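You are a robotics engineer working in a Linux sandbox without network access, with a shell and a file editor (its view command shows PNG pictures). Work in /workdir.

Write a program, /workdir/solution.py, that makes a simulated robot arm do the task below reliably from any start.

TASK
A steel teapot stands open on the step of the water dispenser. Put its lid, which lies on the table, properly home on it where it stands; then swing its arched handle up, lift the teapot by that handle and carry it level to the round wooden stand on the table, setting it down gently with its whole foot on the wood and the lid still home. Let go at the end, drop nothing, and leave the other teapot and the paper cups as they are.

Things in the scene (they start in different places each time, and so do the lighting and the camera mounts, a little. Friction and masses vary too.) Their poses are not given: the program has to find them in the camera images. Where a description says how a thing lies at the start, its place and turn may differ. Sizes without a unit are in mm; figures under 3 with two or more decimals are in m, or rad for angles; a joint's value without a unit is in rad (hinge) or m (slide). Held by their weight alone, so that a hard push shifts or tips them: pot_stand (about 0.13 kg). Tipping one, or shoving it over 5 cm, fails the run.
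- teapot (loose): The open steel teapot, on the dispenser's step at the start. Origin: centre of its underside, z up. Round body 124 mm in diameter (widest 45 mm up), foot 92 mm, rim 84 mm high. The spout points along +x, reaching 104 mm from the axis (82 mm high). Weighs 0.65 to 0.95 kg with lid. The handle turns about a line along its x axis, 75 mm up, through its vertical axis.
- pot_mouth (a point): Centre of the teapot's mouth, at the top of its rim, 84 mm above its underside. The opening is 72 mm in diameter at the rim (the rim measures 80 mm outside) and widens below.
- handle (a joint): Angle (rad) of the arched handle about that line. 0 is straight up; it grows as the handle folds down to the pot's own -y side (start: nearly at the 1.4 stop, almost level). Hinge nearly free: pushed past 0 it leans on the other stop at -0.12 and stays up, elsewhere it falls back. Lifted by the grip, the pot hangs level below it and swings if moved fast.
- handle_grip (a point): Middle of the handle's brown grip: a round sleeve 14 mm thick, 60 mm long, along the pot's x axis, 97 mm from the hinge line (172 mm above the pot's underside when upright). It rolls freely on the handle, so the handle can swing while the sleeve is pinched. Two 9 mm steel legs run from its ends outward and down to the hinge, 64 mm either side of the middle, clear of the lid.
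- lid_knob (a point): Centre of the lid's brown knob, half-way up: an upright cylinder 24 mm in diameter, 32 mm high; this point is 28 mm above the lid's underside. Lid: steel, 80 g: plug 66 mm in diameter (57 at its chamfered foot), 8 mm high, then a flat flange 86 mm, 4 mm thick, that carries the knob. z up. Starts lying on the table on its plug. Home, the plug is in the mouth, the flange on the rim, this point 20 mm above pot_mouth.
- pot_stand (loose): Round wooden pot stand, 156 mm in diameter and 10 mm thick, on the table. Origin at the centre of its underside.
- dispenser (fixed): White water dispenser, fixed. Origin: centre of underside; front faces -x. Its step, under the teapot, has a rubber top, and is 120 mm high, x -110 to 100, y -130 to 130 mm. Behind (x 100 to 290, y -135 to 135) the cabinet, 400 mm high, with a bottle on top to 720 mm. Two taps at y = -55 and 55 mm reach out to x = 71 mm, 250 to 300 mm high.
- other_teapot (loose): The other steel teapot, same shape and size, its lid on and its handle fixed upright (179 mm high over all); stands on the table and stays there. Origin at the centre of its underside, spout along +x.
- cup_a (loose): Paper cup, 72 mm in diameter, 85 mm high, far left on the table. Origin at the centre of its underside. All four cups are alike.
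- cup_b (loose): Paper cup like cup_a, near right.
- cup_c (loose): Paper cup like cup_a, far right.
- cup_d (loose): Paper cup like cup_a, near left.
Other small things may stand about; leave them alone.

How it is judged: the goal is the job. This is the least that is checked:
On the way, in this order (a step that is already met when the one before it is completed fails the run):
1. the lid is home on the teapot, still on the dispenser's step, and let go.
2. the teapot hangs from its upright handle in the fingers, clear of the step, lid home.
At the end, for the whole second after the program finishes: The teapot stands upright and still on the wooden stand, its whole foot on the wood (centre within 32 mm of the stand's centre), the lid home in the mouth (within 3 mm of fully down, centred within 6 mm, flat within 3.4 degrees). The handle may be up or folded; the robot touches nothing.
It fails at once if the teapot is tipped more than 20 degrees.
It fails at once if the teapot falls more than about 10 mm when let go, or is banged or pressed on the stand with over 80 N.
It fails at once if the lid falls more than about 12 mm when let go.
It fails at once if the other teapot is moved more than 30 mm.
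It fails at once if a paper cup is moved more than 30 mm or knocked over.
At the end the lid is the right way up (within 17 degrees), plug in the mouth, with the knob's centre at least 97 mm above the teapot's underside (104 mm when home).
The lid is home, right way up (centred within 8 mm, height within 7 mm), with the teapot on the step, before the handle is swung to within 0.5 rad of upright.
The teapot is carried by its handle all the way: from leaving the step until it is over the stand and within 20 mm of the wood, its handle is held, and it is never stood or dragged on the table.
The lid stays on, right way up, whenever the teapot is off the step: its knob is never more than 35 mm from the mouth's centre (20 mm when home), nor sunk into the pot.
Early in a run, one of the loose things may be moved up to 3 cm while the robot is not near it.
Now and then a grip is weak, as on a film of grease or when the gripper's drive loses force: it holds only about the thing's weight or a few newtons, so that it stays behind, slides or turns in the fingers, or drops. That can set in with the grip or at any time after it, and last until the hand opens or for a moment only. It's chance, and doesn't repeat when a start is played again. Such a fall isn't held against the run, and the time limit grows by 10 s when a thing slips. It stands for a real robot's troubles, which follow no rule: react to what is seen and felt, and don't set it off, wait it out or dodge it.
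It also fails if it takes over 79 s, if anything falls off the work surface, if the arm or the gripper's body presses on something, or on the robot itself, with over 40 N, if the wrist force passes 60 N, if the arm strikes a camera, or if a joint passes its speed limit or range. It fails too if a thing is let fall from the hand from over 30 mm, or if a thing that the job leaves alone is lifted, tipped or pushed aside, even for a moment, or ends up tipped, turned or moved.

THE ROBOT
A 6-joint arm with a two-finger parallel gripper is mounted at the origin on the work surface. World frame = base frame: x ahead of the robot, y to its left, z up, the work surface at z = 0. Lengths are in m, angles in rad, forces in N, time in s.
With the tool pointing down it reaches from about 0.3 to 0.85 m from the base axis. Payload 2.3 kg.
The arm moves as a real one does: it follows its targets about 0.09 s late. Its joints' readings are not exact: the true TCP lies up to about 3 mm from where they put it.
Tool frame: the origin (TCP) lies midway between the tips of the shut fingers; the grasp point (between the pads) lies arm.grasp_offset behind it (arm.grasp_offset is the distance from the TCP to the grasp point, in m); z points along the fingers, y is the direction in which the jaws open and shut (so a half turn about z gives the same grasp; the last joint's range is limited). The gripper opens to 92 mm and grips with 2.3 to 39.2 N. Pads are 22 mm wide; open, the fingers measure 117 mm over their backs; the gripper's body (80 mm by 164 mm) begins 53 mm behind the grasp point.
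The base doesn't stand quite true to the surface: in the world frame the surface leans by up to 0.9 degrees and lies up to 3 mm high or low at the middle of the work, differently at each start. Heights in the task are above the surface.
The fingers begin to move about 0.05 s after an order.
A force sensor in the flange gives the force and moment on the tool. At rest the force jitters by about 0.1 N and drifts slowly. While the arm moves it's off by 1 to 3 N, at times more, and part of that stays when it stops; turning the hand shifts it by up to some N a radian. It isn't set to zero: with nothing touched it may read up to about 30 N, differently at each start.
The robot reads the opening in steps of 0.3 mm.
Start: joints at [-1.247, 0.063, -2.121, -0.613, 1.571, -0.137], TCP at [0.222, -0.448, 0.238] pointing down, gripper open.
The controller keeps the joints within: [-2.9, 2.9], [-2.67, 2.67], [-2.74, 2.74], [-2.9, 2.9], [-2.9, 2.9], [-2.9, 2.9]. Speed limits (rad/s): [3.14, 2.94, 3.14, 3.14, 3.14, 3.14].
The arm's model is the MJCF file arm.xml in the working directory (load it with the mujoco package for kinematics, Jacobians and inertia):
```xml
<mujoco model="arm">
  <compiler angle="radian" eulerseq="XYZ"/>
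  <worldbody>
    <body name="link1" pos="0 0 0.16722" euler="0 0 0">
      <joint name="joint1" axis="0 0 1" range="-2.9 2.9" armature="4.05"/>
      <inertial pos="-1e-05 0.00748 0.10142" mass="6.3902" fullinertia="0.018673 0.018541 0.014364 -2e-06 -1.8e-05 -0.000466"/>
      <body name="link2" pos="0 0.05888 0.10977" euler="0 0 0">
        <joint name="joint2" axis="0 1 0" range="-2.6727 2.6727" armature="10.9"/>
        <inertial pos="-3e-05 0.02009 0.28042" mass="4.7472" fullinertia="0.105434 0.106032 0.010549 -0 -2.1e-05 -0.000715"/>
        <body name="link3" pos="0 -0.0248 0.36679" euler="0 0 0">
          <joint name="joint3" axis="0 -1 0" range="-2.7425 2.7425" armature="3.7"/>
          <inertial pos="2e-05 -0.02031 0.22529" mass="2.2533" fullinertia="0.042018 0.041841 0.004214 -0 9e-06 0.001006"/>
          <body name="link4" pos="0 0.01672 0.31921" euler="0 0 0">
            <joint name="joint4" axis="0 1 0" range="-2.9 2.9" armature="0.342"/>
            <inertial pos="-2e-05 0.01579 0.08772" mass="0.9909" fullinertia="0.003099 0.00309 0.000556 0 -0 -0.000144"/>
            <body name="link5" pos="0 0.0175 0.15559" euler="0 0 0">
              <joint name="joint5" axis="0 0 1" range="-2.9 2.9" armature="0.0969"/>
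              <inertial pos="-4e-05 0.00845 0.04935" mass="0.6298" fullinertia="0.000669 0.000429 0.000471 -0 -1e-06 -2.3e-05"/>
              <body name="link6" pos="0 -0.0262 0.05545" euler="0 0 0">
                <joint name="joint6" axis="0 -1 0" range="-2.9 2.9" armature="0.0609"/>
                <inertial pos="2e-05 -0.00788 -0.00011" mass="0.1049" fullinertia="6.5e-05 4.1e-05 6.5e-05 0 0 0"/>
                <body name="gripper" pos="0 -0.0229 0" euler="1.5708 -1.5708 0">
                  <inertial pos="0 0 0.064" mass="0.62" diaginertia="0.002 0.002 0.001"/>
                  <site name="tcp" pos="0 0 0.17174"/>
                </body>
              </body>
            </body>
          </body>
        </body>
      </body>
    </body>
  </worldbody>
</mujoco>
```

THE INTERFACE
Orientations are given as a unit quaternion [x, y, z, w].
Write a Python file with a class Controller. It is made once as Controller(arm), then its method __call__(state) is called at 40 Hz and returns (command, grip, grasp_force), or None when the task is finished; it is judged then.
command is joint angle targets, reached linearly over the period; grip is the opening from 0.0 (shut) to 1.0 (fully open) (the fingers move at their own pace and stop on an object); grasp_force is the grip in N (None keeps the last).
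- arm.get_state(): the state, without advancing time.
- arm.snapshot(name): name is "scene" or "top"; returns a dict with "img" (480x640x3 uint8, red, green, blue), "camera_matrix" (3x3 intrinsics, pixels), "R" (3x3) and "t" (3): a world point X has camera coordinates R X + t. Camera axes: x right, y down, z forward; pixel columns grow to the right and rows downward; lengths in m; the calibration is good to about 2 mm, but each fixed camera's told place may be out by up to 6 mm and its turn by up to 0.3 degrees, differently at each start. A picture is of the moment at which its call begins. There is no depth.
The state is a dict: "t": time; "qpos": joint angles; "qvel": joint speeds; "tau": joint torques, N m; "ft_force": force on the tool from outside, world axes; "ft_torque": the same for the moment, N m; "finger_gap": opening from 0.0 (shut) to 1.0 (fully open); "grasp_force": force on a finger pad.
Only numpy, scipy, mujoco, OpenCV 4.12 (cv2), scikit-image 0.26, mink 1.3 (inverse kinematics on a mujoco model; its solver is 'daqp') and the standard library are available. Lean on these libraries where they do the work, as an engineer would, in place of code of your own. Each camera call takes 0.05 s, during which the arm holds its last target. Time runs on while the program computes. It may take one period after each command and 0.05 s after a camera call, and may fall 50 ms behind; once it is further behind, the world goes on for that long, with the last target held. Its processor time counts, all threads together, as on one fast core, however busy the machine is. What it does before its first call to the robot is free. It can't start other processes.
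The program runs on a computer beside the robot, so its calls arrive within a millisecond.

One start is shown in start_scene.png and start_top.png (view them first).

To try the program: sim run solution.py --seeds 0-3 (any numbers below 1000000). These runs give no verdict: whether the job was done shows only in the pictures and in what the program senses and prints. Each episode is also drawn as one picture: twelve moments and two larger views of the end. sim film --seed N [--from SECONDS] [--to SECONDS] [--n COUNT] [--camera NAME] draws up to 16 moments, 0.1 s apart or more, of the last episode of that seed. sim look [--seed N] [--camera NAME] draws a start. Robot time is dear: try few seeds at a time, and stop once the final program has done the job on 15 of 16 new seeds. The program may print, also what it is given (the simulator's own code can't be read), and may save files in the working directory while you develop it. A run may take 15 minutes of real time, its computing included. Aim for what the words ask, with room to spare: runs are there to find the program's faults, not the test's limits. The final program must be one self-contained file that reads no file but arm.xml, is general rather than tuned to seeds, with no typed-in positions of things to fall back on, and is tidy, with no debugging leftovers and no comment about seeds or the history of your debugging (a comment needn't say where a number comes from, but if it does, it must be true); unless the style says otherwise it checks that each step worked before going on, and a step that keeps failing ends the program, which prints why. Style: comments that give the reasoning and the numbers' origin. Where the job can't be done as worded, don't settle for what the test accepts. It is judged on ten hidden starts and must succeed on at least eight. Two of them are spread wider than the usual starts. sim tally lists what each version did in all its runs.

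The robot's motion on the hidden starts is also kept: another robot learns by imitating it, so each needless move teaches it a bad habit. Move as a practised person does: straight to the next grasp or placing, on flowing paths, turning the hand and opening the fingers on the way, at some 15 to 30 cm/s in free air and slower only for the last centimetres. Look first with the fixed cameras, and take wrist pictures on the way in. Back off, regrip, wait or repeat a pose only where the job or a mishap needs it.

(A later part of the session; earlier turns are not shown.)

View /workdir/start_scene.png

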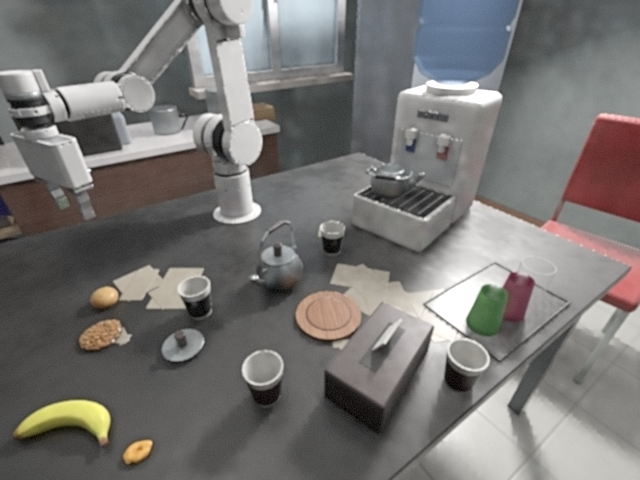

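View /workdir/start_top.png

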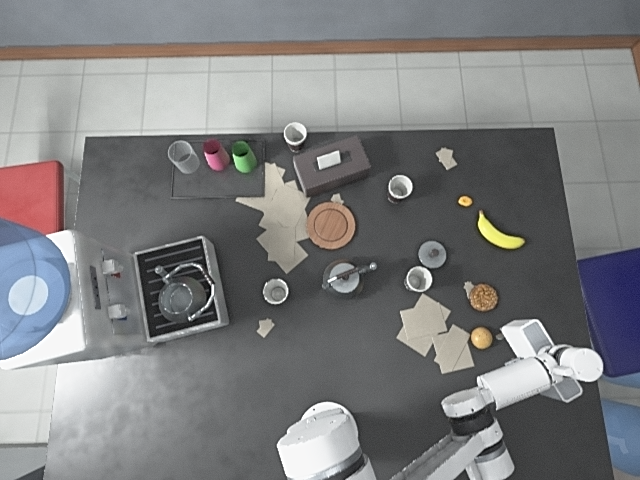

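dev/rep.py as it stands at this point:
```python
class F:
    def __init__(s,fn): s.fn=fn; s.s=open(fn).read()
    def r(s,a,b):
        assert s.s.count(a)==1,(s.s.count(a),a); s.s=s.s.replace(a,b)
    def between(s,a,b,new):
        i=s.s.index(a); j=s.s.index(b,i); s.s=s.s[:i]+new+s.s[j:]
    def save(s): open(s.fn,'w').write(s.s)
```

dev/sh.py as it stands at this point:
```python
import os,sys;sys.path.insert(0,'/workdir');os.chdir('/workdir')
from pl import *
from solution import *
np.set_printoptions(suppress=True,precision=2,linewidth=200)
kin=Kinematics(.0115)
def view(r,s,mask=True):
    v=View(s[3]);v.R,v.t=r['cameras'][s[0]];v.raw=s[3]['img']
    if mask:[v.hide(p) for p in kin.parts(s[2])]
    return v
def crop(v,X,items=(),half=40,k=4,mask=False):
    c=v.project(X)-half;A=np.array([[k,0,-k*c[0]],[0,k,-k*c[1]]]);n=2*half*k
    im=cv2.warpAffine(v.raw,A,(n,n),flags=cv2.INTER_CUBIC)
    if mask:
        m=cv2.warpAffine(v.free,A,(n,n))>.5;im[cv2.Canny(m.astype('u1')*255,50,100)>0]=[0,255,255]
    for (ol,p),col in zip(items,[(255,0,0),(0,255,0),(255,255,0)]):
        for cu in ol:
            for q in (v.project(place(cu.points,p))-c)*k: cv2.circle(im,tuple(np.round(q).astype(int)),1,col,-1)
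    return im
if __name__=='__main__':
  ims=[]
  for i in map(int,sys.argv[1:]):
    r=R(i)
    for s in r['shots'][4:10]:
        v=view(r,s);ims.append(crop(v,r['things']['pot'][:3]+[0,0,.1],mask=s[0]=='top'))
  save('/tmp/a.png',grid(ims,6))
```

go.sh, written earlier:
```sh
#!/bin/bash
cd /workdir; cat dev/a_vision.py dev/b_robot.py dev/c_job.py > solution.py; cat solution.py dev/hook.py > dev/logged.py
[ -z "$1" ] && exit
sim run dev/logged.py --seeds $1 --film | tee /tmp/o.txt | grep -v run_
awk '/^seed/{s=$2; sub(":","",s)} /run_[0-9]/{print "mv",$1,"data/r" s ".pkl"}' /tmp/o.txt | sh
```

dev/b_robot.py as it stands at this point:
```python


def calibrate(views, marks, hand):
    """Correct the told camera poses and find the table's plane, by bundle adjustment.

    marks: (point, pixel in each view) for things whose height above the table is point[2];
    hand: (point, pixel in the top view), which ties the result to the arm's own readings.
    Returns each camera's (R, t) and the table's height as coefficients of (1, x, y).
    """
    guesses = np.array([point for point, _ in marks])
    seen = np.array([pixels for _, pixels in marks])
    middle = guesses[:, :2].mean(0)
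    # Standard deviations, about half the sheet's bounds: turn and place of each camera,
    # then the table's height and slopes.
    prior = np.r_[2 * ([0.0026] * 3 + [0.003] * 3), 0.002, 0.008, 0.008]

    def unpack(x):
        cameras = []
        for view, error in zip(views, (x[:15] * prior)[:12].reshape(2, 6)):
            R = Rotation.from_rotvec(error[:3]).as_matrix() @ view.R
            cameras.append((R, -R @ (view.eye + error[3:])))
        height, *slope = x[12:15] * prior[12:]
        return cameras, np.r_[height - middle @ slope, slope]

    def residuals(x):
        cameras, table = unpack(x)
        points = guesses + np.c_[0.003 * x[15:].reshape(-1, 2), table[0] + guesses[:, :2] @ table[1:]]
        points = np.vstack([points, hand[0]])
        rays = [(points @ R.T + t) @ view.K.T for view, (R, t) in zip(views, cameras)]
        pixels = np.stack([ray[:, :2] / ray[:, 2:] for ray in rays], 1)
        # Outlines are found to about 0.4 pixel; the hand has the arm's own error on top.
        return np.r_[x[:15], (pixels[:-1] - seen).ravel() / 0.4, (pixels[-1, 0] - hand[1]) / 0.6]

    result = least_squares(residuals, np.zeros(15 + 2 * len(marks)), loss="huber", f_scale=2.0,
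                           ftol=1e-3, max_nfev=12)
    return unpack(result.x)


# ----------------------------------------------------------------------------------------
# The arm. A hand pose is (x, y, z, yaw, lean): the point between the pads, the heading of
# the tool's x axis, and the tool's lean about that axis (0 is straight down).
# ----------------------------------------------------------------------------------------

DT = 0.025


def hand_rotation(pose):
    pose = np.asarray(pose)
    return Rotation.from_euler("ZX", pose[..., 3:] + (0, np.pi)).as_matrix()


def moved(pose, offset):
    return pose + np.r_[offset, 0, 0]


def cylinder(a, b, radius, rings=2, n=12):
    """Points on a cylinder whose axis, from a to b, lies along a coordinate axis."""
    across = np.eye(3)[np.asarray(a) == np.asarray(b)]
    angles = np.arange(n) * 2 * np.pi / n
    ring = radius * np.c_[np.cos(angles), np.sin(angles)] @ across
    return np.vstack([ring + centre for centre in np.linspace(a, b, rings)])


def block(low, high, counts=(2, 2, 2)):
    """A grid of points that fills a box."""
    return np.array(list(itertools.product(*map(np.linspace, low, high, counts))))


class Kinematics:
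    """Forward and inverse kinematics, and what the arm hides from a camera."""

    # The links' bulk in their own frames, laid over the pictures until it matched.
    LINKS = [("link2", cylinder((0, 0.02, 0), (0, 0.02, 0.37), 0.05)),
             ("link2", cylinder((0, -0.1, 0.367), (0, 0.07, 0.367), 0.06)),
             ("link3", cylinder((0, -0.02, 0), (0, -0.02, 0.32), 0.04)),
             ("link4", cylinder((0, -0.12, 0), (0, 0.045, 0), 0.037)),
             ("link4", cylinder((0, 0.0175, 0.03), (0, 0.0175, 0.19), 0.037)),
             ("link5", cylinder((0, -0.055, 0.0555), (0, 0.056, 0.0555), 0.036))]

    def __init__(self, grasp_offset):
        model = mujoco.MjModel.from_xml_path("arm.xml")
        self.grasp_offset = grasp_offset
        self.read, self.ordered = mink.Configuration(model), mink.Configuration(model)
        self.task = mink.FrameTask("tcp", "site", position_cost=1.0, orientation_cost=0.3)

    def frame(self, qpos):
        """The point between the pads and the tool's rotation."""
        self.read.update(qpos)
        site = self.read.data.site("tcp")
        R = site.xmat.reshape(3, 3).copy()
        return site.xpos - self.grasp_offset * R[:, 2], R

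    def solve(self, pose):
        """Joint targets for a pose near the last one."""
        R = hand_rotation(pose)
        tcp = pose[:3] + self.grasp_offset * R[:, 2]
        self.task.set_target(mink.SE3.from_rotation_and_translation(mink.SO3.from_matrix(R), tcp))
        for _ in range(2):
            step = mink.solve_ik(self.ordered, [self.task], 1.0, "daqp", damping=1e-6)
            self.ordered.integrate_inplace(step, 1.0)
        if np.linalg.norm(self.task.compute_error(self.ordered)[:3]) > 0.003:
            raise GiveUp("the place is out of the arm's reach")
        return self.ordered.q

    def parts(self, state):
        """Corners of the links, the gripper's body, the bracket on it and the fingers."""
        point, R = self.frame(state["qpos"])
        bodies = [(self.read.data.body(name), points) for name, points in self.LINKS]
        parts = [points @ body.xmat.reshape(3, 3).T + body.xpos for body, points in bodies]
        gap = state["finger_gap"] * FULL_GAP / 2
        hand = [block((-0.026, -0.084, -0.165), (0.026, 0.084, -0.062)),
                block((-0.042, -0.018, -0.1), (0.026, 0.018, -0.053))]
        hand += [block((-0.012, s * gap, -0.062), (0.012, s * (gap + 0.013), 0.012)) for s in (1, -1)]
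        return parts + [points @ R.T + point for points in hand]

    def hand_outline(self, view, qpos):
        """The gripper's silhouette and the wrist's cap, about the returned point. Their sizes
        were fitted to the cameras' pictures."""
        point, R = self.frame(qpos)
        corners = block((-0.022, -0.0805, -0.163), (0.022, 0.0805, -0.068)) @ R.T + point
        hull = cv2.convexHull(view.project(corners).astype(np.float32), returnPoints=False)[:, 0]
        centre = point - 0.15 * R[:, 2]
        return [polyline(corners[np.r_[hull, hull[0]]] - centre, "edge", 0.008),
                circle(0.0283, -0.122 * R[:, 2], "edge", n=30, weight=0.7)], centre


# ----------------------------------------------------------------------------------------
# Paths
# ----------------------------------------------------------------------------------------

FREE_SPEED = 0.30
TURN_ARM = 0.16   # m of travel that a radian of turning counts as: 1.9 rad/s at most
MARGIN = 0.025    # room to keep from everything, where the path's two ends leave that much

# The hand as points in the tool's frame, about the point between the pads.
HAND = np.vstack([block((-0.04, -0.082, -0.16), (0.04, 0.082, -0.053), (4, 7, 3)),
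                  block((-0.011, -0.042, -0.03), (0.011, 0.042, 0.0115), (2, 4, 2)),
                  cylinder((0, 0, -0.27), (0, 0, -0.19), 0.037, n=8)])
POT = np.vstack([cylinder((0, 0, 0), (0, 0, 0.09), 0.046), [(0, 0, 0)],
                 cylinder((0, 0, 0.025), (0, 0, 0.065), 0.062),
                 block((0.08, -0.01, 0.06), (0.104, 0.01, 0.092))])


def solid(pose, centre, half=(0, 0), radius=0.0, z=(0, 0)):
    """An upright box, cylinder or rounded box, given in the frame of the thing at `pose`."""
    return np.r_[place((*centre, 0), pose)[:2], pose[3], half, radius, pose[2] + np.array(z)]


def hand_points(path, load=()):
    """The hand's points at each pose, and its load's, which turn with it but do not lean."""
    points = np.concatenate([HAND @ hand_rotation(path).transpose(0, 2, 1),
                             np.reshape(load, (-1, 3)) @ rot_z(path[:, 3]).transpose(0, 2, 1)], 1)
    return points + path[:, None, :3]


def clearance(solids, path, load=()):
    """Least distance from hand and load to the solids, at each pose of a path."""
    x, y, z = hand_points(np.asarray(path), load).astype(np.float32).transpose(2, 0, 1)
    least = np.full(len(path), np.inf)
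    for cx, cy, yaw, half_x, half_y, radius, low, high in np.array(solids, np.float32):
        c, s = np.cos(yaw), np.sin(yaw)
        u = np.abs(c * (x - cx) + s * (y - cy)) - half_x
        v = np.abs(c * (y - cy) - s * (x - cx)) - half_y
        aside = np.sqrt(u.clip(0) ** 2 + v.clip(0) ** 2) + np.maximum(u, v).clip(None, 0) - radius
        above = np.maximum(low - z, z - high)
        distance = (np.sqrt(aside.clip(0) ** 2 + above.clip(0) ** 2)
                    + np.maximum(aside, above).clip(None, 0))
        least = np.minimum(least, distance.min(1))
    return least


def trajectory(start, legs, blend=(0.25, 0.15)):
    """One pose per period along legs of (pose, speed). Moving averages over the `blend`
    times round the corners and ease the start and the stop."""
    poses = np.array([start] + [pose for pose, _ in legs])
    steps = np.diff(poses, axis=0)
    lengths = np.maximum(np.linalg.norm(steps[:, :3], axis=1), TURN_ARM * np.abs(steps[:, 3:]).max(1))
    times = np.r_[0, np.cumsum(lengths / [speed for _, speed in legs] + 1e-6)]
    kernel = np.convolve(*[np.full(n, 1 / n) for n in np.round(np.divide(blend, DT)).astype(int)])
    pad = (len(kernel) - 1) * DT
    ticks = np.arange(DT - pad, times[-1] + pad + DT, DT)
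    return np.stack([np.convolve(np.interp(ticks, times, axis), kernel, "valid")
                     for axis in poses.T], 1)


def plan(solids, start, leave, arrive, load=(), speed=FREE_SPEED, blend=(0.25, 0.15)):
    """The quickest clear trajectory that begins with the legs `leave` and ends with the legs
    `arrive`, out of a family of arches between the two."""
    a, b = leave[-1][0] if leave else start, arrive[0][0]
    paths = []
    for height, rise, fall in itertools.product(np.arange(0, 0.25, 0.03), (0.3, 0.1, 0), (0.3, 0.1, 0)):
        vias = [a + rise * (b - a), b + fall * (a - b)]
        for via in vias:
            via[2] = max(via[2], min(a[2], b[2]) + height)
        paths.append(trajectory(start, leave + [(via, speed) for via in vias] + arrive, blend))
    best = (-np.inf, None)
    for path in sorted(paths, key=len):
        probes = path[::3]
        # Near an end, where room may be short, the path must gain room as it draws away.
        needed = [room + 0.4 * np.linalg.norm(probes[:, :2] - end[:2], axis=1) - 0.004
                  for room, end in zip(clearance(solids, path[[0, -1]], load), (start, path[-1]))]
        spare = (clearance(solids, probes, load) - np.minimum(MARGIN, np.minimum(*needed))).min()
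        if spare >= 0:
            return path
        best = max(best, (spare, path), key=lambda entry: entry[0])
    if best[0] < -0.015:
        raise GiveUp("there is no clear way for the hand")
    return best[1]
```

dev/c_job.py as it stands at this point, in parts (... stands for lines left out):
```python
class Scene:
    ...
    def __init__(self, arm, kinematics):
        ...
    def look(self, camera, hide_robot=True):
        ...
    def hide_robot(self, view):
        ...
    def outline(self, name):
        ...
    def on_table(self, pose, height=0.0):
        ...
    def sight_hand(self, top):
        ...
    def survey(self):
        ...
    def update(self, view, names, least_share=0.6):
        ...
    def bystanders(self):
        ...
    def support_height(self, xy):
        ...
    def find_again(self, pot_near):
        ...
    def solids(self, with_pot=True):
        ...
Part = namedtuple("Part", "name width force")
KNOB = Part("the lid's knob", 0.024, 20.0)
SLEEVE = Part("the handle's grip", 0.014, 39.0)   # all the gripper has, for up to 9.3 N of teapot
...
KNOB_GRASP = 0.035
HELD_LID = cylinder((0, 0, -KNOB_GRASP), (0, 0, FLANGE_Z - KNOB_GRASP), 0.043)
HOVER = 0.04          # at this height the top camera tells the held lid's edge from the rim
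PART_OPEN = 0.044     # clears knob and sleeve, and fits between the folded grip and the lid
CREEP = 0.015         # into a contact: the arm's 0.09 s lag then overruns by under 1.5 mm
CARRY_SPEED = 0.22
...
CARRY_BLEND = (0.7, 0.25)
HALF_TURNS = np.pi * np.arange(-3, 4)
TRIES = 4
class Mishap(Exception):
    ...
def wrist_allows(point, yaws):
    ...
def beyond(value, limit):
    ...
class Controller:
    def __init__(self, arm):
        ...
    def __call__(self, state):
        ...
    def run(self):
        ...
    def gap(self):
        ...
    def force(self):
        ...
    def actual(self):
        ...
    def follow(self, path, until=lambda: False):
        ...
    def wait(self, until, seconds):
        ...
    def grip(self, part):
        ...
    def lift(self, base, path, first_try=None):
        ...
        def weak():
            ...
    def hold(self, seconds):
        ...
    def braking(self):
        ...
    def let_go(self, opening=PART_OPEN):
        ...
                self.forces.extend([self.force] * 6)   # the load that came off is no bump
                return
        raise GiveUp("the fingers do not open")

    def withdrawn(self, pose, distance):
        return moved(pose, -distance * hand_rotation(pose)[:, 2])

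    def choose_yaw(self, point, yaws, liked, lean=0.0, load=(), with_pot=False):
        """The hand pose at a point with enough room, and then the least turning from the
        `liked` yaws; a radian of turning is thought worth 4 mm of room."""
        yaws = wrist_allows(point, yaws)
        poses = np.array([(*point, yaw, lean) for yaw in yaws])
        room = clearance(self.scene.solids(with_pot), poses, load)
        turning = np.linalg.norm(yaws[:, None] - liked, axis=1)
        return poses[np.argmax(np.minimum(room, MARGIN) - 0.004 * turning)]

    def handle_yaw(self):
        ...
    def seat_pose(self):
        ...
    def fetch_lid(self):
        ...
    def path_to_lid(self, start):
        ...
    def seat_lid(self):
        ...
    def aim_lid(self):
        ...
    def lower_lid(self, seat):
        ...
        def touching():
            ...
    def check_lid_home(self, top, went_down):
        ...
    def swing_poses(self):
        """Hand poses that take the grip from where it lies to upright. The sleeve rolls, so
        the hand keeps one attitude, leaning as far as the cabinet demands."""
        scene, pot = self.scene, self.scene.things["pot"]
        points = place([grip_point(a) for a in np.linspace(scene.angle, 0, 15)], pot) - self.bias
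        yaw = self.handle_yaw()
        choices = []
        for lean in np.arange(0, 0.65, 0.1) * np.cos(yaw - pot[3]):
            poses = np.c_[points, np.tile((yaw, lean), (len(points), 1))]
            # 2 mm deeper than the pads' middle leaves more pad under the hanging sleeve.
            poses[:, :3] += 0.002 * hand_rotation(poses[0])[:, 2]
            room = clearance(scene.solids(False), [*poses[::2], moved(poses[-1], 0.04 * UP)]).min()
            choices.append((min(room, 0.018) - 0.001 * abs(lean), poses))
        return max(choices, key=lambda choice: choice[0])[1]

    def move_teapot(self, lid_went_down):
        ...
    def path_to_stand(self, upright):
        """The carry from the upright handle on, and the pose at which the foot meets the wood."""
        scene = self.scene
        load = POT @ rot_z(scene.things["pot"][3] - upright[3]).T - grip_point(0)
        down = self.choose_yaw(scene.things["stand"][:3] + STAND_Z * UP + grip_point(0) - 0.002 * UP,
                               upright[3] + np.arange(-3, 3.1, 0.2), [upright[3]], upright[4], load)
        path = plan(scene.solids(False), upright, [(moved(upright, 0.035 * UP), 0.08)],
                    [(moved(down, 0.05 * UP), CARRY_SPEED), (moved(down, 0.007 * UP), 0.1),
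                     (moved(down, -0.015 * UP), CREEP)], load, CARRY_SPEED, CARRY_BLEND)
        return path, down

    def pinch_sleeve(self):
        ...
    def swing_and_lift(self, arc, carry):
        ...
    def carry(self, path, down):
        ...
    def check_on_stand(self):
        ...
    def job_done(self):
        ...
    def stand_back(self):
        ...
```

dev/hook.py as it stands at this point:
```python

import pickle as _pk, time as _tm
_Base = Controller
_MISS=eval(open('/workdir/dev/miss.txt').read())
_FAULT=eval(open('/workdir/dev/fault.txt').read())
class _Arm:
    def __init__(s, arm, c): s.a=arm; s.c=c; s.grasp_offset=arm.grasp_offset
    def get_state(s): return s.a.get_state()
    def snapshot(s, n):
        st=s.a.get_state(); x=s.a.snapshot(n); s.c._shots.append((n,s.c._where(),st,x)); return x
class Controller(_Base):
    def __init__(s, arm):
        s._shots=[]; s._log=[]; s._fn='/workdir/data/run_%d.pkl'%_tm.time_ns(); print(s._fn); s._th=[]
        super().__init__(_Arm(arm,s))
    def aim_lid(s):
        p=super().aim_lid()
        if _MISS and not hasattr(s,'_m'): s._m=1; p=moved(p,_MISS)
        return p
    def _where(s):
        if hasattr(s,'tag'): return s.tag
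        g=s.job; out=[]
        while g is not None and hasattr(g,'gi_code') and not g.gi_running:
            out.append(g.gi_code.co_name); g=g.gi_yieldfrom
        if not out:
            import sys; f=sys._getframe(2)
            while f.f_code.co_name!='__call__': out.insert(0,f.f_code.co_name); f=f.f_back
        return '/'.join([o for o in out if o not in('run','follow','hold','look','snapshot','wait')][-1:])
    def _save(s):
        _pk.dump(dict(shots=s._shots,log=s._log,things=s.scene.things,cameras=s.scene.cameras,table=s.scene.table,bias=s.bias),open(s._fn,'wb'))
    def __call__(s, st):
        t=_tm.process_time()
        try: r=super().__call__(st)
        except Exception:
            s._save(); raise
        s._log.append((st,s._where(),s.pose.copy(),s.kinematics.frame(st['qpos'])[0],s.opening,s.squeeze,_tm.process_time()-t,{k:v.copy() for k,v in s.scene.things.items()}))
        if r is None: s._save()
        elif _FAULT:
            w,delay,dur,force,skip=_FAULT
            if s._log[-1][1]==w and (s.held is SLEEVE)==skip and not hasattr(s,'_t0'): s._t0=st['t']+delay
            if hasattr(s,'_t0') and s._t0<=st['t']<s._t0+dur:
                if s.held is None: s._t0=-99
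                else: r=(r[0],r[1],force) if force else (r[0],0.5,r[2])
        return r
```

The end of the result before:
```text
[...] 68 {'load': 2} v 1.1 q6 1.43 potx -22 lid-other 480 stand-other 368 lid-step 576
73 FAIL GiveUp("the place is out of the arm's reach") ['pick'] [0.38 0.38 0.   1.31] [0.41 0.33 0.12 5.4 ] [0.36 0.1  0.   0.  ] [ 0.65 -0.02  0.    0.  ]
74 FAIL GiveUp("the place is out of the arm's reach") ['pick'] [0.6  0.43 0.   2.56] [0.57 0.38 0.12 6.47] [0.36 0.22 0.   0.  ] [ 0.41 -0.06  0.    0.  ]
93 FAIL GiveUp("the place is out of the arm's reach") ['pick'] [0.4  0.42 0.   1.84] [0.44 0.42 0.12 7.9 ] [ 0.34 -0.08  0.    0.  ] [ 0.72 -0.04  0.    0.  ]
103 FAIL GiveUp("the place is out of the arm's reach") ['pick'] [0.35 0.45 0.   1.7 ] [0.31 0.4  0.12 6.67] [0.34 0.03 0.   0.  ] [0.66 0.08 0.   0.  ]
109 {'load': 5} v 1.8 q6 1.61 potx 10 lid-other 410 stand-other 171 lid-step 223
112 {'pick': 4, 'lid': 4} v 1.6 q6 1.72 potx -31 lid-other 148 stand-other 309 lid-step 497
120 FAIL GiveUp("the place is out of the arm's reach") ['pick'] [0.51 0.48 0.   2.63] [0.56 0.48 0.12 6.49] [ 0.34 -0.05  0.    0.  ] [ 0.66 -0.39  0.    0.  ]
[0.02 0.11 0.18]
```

```bash
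cd /workdir/dev; python - <<'E'
from rep import F
f=F('b_robot.py')
f.between("    def solve(","    def parts(",'''    def converge(self, configuration, pose, iterations):
        """Step a configuration toward a pose; returns whether it got there."""
        R = hand_rotation(pose)
        tcp = pose[:3] + self.grasp_offset * R[:, 2]
        self.task.set_target(mink.SE3.from_rotation_and_translation(mink.SO3.from_matrix(R), tcp))
        for _ in range(iterations):
            step = mink.solve_ik(configuration, [self.task], 1.0, "daqp", damping=1e-6)
            configuration.integrate_inplace(step, 1.0)
        return np.linalg.norm(self.task.compute_error(configuration)[:3]) < 0.003

    def solve(self, pose):
        """Joint targets for a pose near the last one."""
        if not self.converge(self.ordered, pose, 2):
            raise GiveUp("the path leads out of the arm's reach")
        return self.ordered.q

    def reaches(self, pose):
        """Whether the arm gets to a pose with the elbow still well bent and the last joint
        inside its range. The search starts from a half-stretched arm that points at the pose."""
        bearing = np.arctan2(pose[1], pose[0])
        self.trial.update(np.array([bearing, 0.3, -1.7, -0.43, np.pi / 2,
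                                    np.clip(bearing - pose[3], -2.8, 2.8)]))
        return (self.converge(self.trial, pose, 6)
                and self.trial.q[2] < -0.45 and abs(self.trial.q[5]) < 2.85)

''')
f.r("self.read, self.ordered = mink.Configuration(model), mink.Configuration(model)","self.read, self.ordered, self.trial = (mink.Configuration(model) for _ in range(3))")
f.r('''        paths.append(trajectory(start, leave + [(via, speed) for via in vias] + arrive, blend))
''','''        vias = np.linspace(*vias, 5)
        vias[:, :2] *= np.maximum(1, inner / np.linalg.norm(vias[:, :2], axis=1, keepdims=True))
        paths.append(trajectory(start, leave + [(via, speed) for via in vias] + arrive, blend))
''')
f.r("    paths = []\n","    inner = min(INNER_RADIUS, np.hypot(*a[:2]), np.hypot(*b[:2]))\n    paths = []\n")
f.r("MARGIN = 0.025","INNER_RADIUS = 0.41   # paths bend round the base: near 0.36 m the elbow is at its limit\nMARGIN = 0.025")
f.save()
f=F('c_job.py')
f.r("        return max(choices, key=lambda choice: choice[0])[1]\n",'''        for _, poses in sorted(choices, key=lambda choice: -choice[0]):
            ends = self.withdrawn(poses[0], 0.05), moved(poses[-1], 0.04 * UP)
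            if all(map(self.kinematics.reaches, ends)):
                return poses
        raise GiveUp("the handle is out of the arm's reach")
''')
f.r("0.001 * abs(lean)","0.01 * abs(lean)")
f.r("liked, lean=0.0, load=()","liked, load=()");f.r("(*point, yaw, lean) for yaw in yaws","(*point, yaw, 0.0) for yaw in yaws");f.r("[upright[3]], upright[4], load)","[upright[3]], load)")
f.save()
E
./go.sh; OMP_NUM_THREADS=1 python stress.py 0;  OMP_NUM_THREADS=1 python stress.py 1
```

```text
7 {'pick': 0, 'lid': 0} v 1.9 q6 2.07 potx 13 lid-other 144 stand-other 178 lid-step 527
9 FAIL GiveUp("the handle is out of the arm's reach") ['pick', 'lid', 'seat'] [0.51 0.5  0.   2.43] [0.57 0.53 0.12 8.46] [ 0.37 -0.05  0.    0.  ] [0.61 0.15 0.   0.  ]
25 {'load': -6} v 1.6 q6 2.31 potx 1 lid-other 460 stand-other 218 lid-step 723
42 FAIL GiveUp("the path leads out of the arm's reach") ['pick'] [0.49 0.41 0.   1.53] [0.43 0.42 0.12 7.03] [0.34 0.06 0.   0.  ] [ 0.58 -0.39  0.    0.  ]
46 {'pick': 3, 'lid': 3} v 1.1 q6 1.33 potx -34 lid-other 147 stand-other 355 lid-step 346
48 FAIL GiveUp('there is no clear way for the hand') ['pick', 'lid', 'seat', 'toh', 'swing'] [0.48 0.42 0.   2.68] [0.52 0.43 0.12 7.86] [ 0.67 -0.08  0.    0.  ] [0.34 0.22 0.   0.  ]
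49 {'pick': -5, 'lid': -5} v 1.6 q6 2.18 potx -16 lid-other 142 stand-other 302 lid-step 612
53 {'pick': -4, 'lid': -4} v 1.5 q6 1.46 potx -51 lid-other 140 stand-other 259 lid-step 537
59 {'pick': -4, 'lid': -4} v 1.8 q6 2.25 potx 5 lid-other 136 stand-other 213 lid-step 671
68 {'load': 2} v 1.1 q6 1.43 potx -22 lid-other 480 stand-other 368 lid-step 576
93 FAIL GiveUp("the path leads out of the arm's reach") ['pick'] [0.4  0.42 0.   1.84] [0.44 0.42 0.12 7.9 ] [ 0.34 -0.08  0.    0.  ] [ 0.72 -0.04  0.    0.  ]
103 FAIL GiveUp("the path leads out of the arm's reach") ['pick'] [0.35 0.45 0.   1.7 ] [0.31 0.4  0.12 6.67] [0.34 0.03 0.   0.  ] [0.66 0.08 0.   0.  ]
112 FAIL GiveUp("the handle is out of the arm's reach") ['pick', 'lid', 'seat'] [0.57 0.51 0.   2.58] [0.59 0.49 0.12 8.31] [ 0.51 -0.15  0.    0.  ] [0.49 0.02 0.   0.  ]
120 FAIL GiveUp("the path leads out of the arm's reach") ['pick'] [0.51 0.48 0.   2.63] [0.56 0.48 0.12 6.49] [ 0.34 -0.05  0.    0.  ] [ 0.66 -0.39  0.    0.  ]
[0.02 0.12 0.15]
4 {'carry': -3, 'load': -10} v 2.1 q6 1.90 potx 12 lid-other 239 stand-other 216 lid-step 538
8 FAIL GiveUp("the handle is out of the arm's reach") ['pick', 'lid', 'seat'] [0.55 0.5  0.   2.23] [0.61 0.52 0.12 7.57] [ 0.56 -0.07  0.    0.  ] [ 0.36 -0.39  0.    0.  ]
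9 {'pick': 1, 'lid': 1} v 1.7 q6 1.56 potx -15 lid-other 145 stand-other 510 lid-step 389
19 {'pick': -4, 'lid': -4} v 1.6 q6 2.24 potx -10 lid-other 135 stand-other 172 lid-step 584
21 {'load': -2} v 1.5 q6 2.29 potx 15 lid-other 405 stand-other 253 lid-step 740
22 {'pick': 3, 'lid': 3} v 1.6 q6 2.41 potx 14 lid-other 151 stand-other 170 lid-step 142
23 FAIL GiveUp("the handle is out of the arm's reach") ['pick', 'lid', 'seat'] [0.54 0.51 0.   2.7 ] [0.57 0.51 0.12 8.59] [ 0.64 -0.08  0.    0.  ] [ 0.55 -0.35  0.    0.  ]
27 {'load': -9} v 1.1 q6 1.35 potx -6 lid-other 170 stand-other 266 lid-step 264
35 {'pick': 3, 'lid': 3} v 1.5 q6 2.35 potx -43 lid-other 183 stand-other 191 lid-step 139
39 {'load': 5} v 1.6 q6 2.08 potx -32 lid-other 274 stand-other 169 lid-step 511
44 {'pick': 4, 'lid': 4} v 1.3 q6 1.47 potx -27 lid-other 148 stand-other 342 lid-step 448
53 {'pick': -4, 'lid': -4} v 1.8 q6 1.73 potx -0 lid-other 139 stand-other 491 lid-step 203
73 FAIL GiveUp("the handle is out of the arm's reach") ['pick', 'lid', 'seat'] [0.57 0.51 0.   2.54] [0.61 0.55 0.12 7.84] [0.36 0.06 0.   0.  ] [ 0.46 -0.11  0.    0.  ]
91 {'pick': 1, 'lid': 1} v 1.6 q6 1.99 potx -21 lid-other 144 stand-other 244 lid-step 394
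102 {'load': 0} v 1.5 q6 2.00 potx -3 lid-other 223 stand-other 212 lid-step 312
114 {'pick': 5, 'lid': 4} v 1.3 q6 2.38 potx -34 lid-other 151 stand-other 186 lid-step 67
[0.02 0.11 0.15]
```

```bash
cd /workdir/dev; echo "(0.005,-0.003,0)" > miss.txt; echo "('carry',1.2,9,0,True)" > fault.txt; ./go.sh 22; echo None > miss.txt; echo "('seat_lid',0.7,9,0,False)" > fault.txt; sed -i "s/if s._log\[-1\]\[1\]==w and/if s._log[-1][1]==w and s.held and/" hook.py; ./go.sh 24;  echo None > fault.txt; python pl.py 22:6:18 24:2:20
```

View /tmp/a.png

```text
seed 22: ran (21.87 s, 0.72 s of it while the program computed)
  peaks (forces smoothed over 0.04 s; joint_speed as a share of its limit): {'wrist_N': 7.17, 'joint_speed': 0.49}
  printed:
    At 18.5 s: the teapot met no stand.
    Stopped: the teapot is not to be seen standing upright.
seed 22 drawn, picture: /workdir/pics/film_47_22.png
1 run
seed 24: ran (14.23 s, 1.13 s of it while the program computed)
  peaks (forces smoothed over 0.04 s; joint_speed as a share of its limit): {'wrist_N': 1.66, 'joint_speed': 0.49}
  printed:
    At 10.8 s: the lid does not look home.
    Stopped: the lid is not to be seen lying knob up.
seed 24 drawn, picture: /workdir/pics/film_48_24.png
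1 run
```

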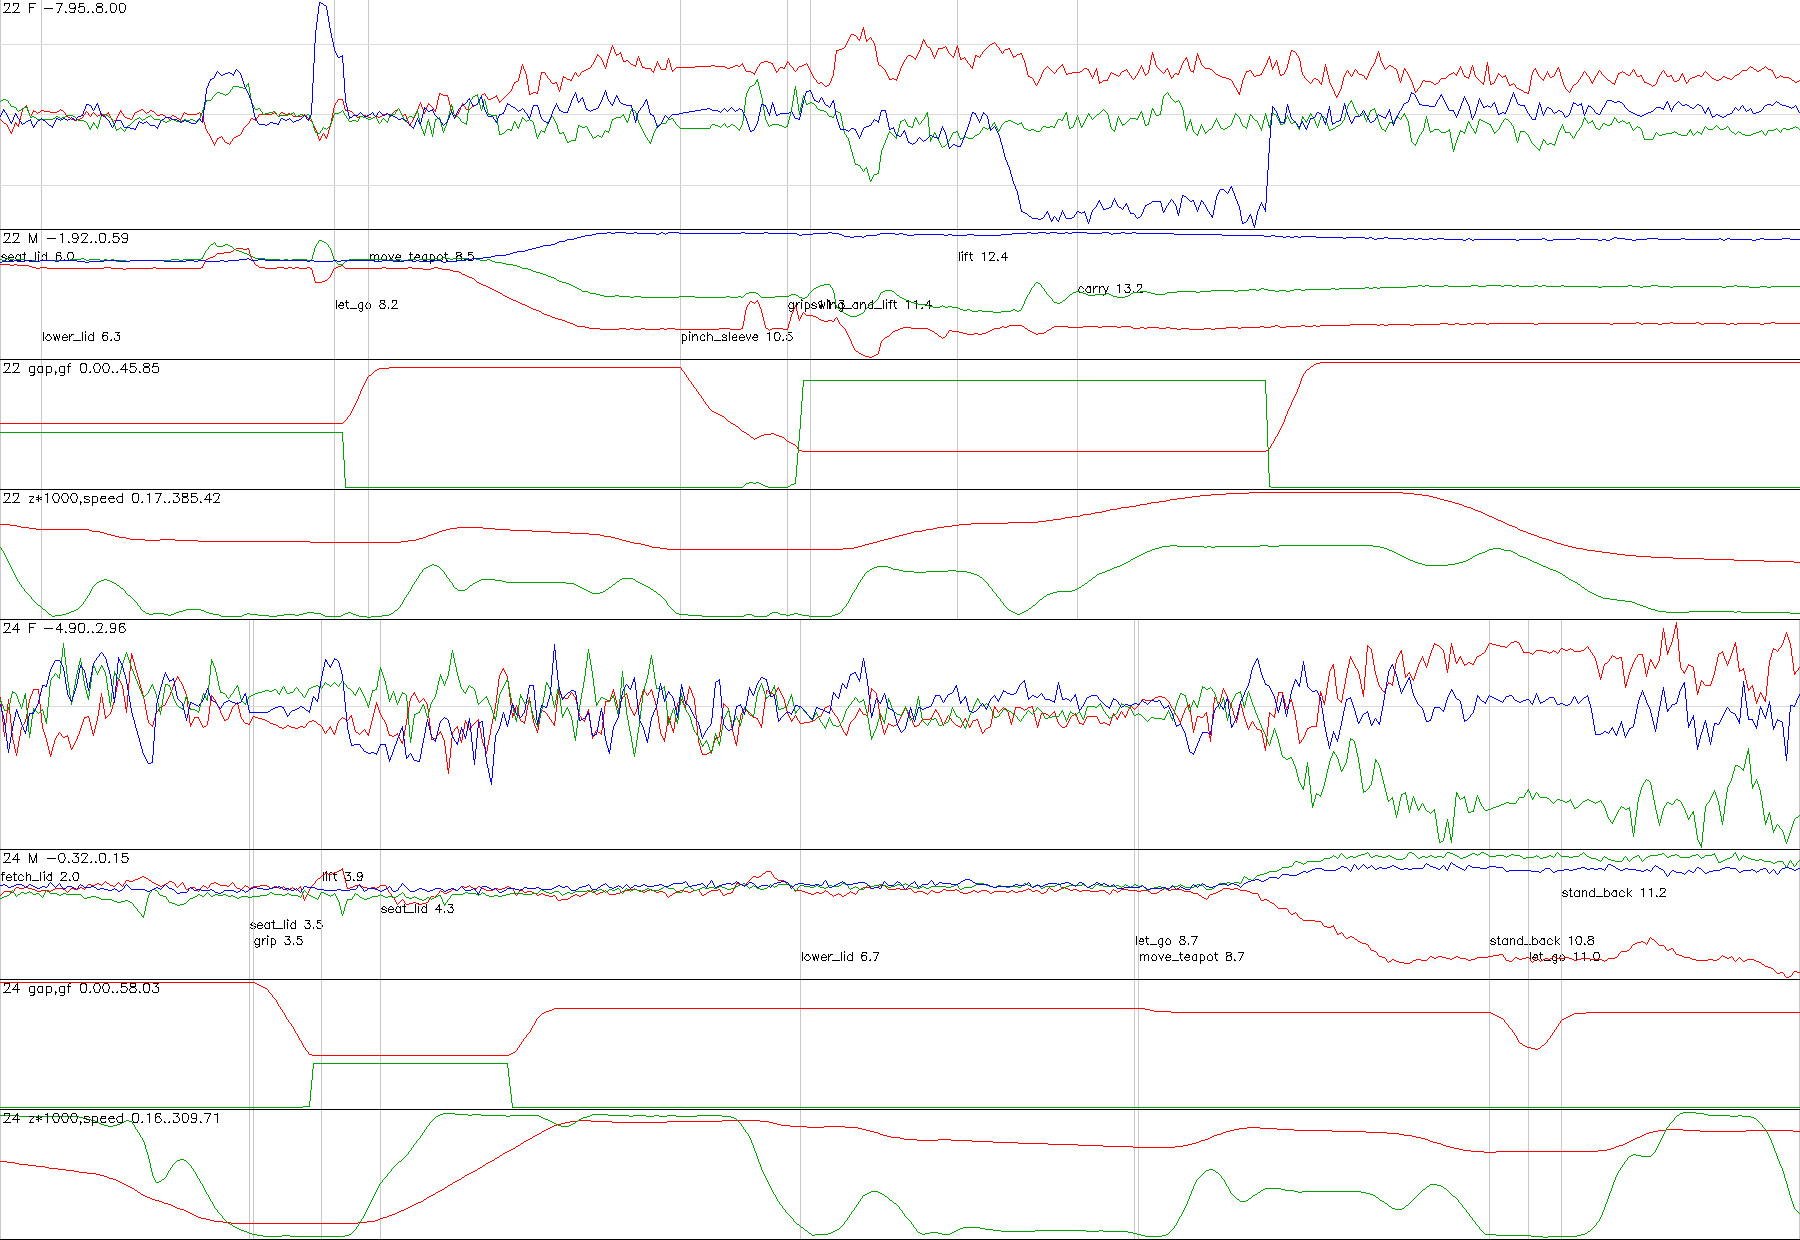

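```bash
cd /workdir/dev; cat > e14.py <<'E'
from sh import *
ims=[]
for i in map(int,sys.argv[1:]):
  ims+=[s[3]['img'] for s in R(i)['shots'] if s[1]=='find_again'][-2:]
save('/tmp/b.png',grid(ims,2))
E
python e14.py 22 24
```

View /tmp/b.png

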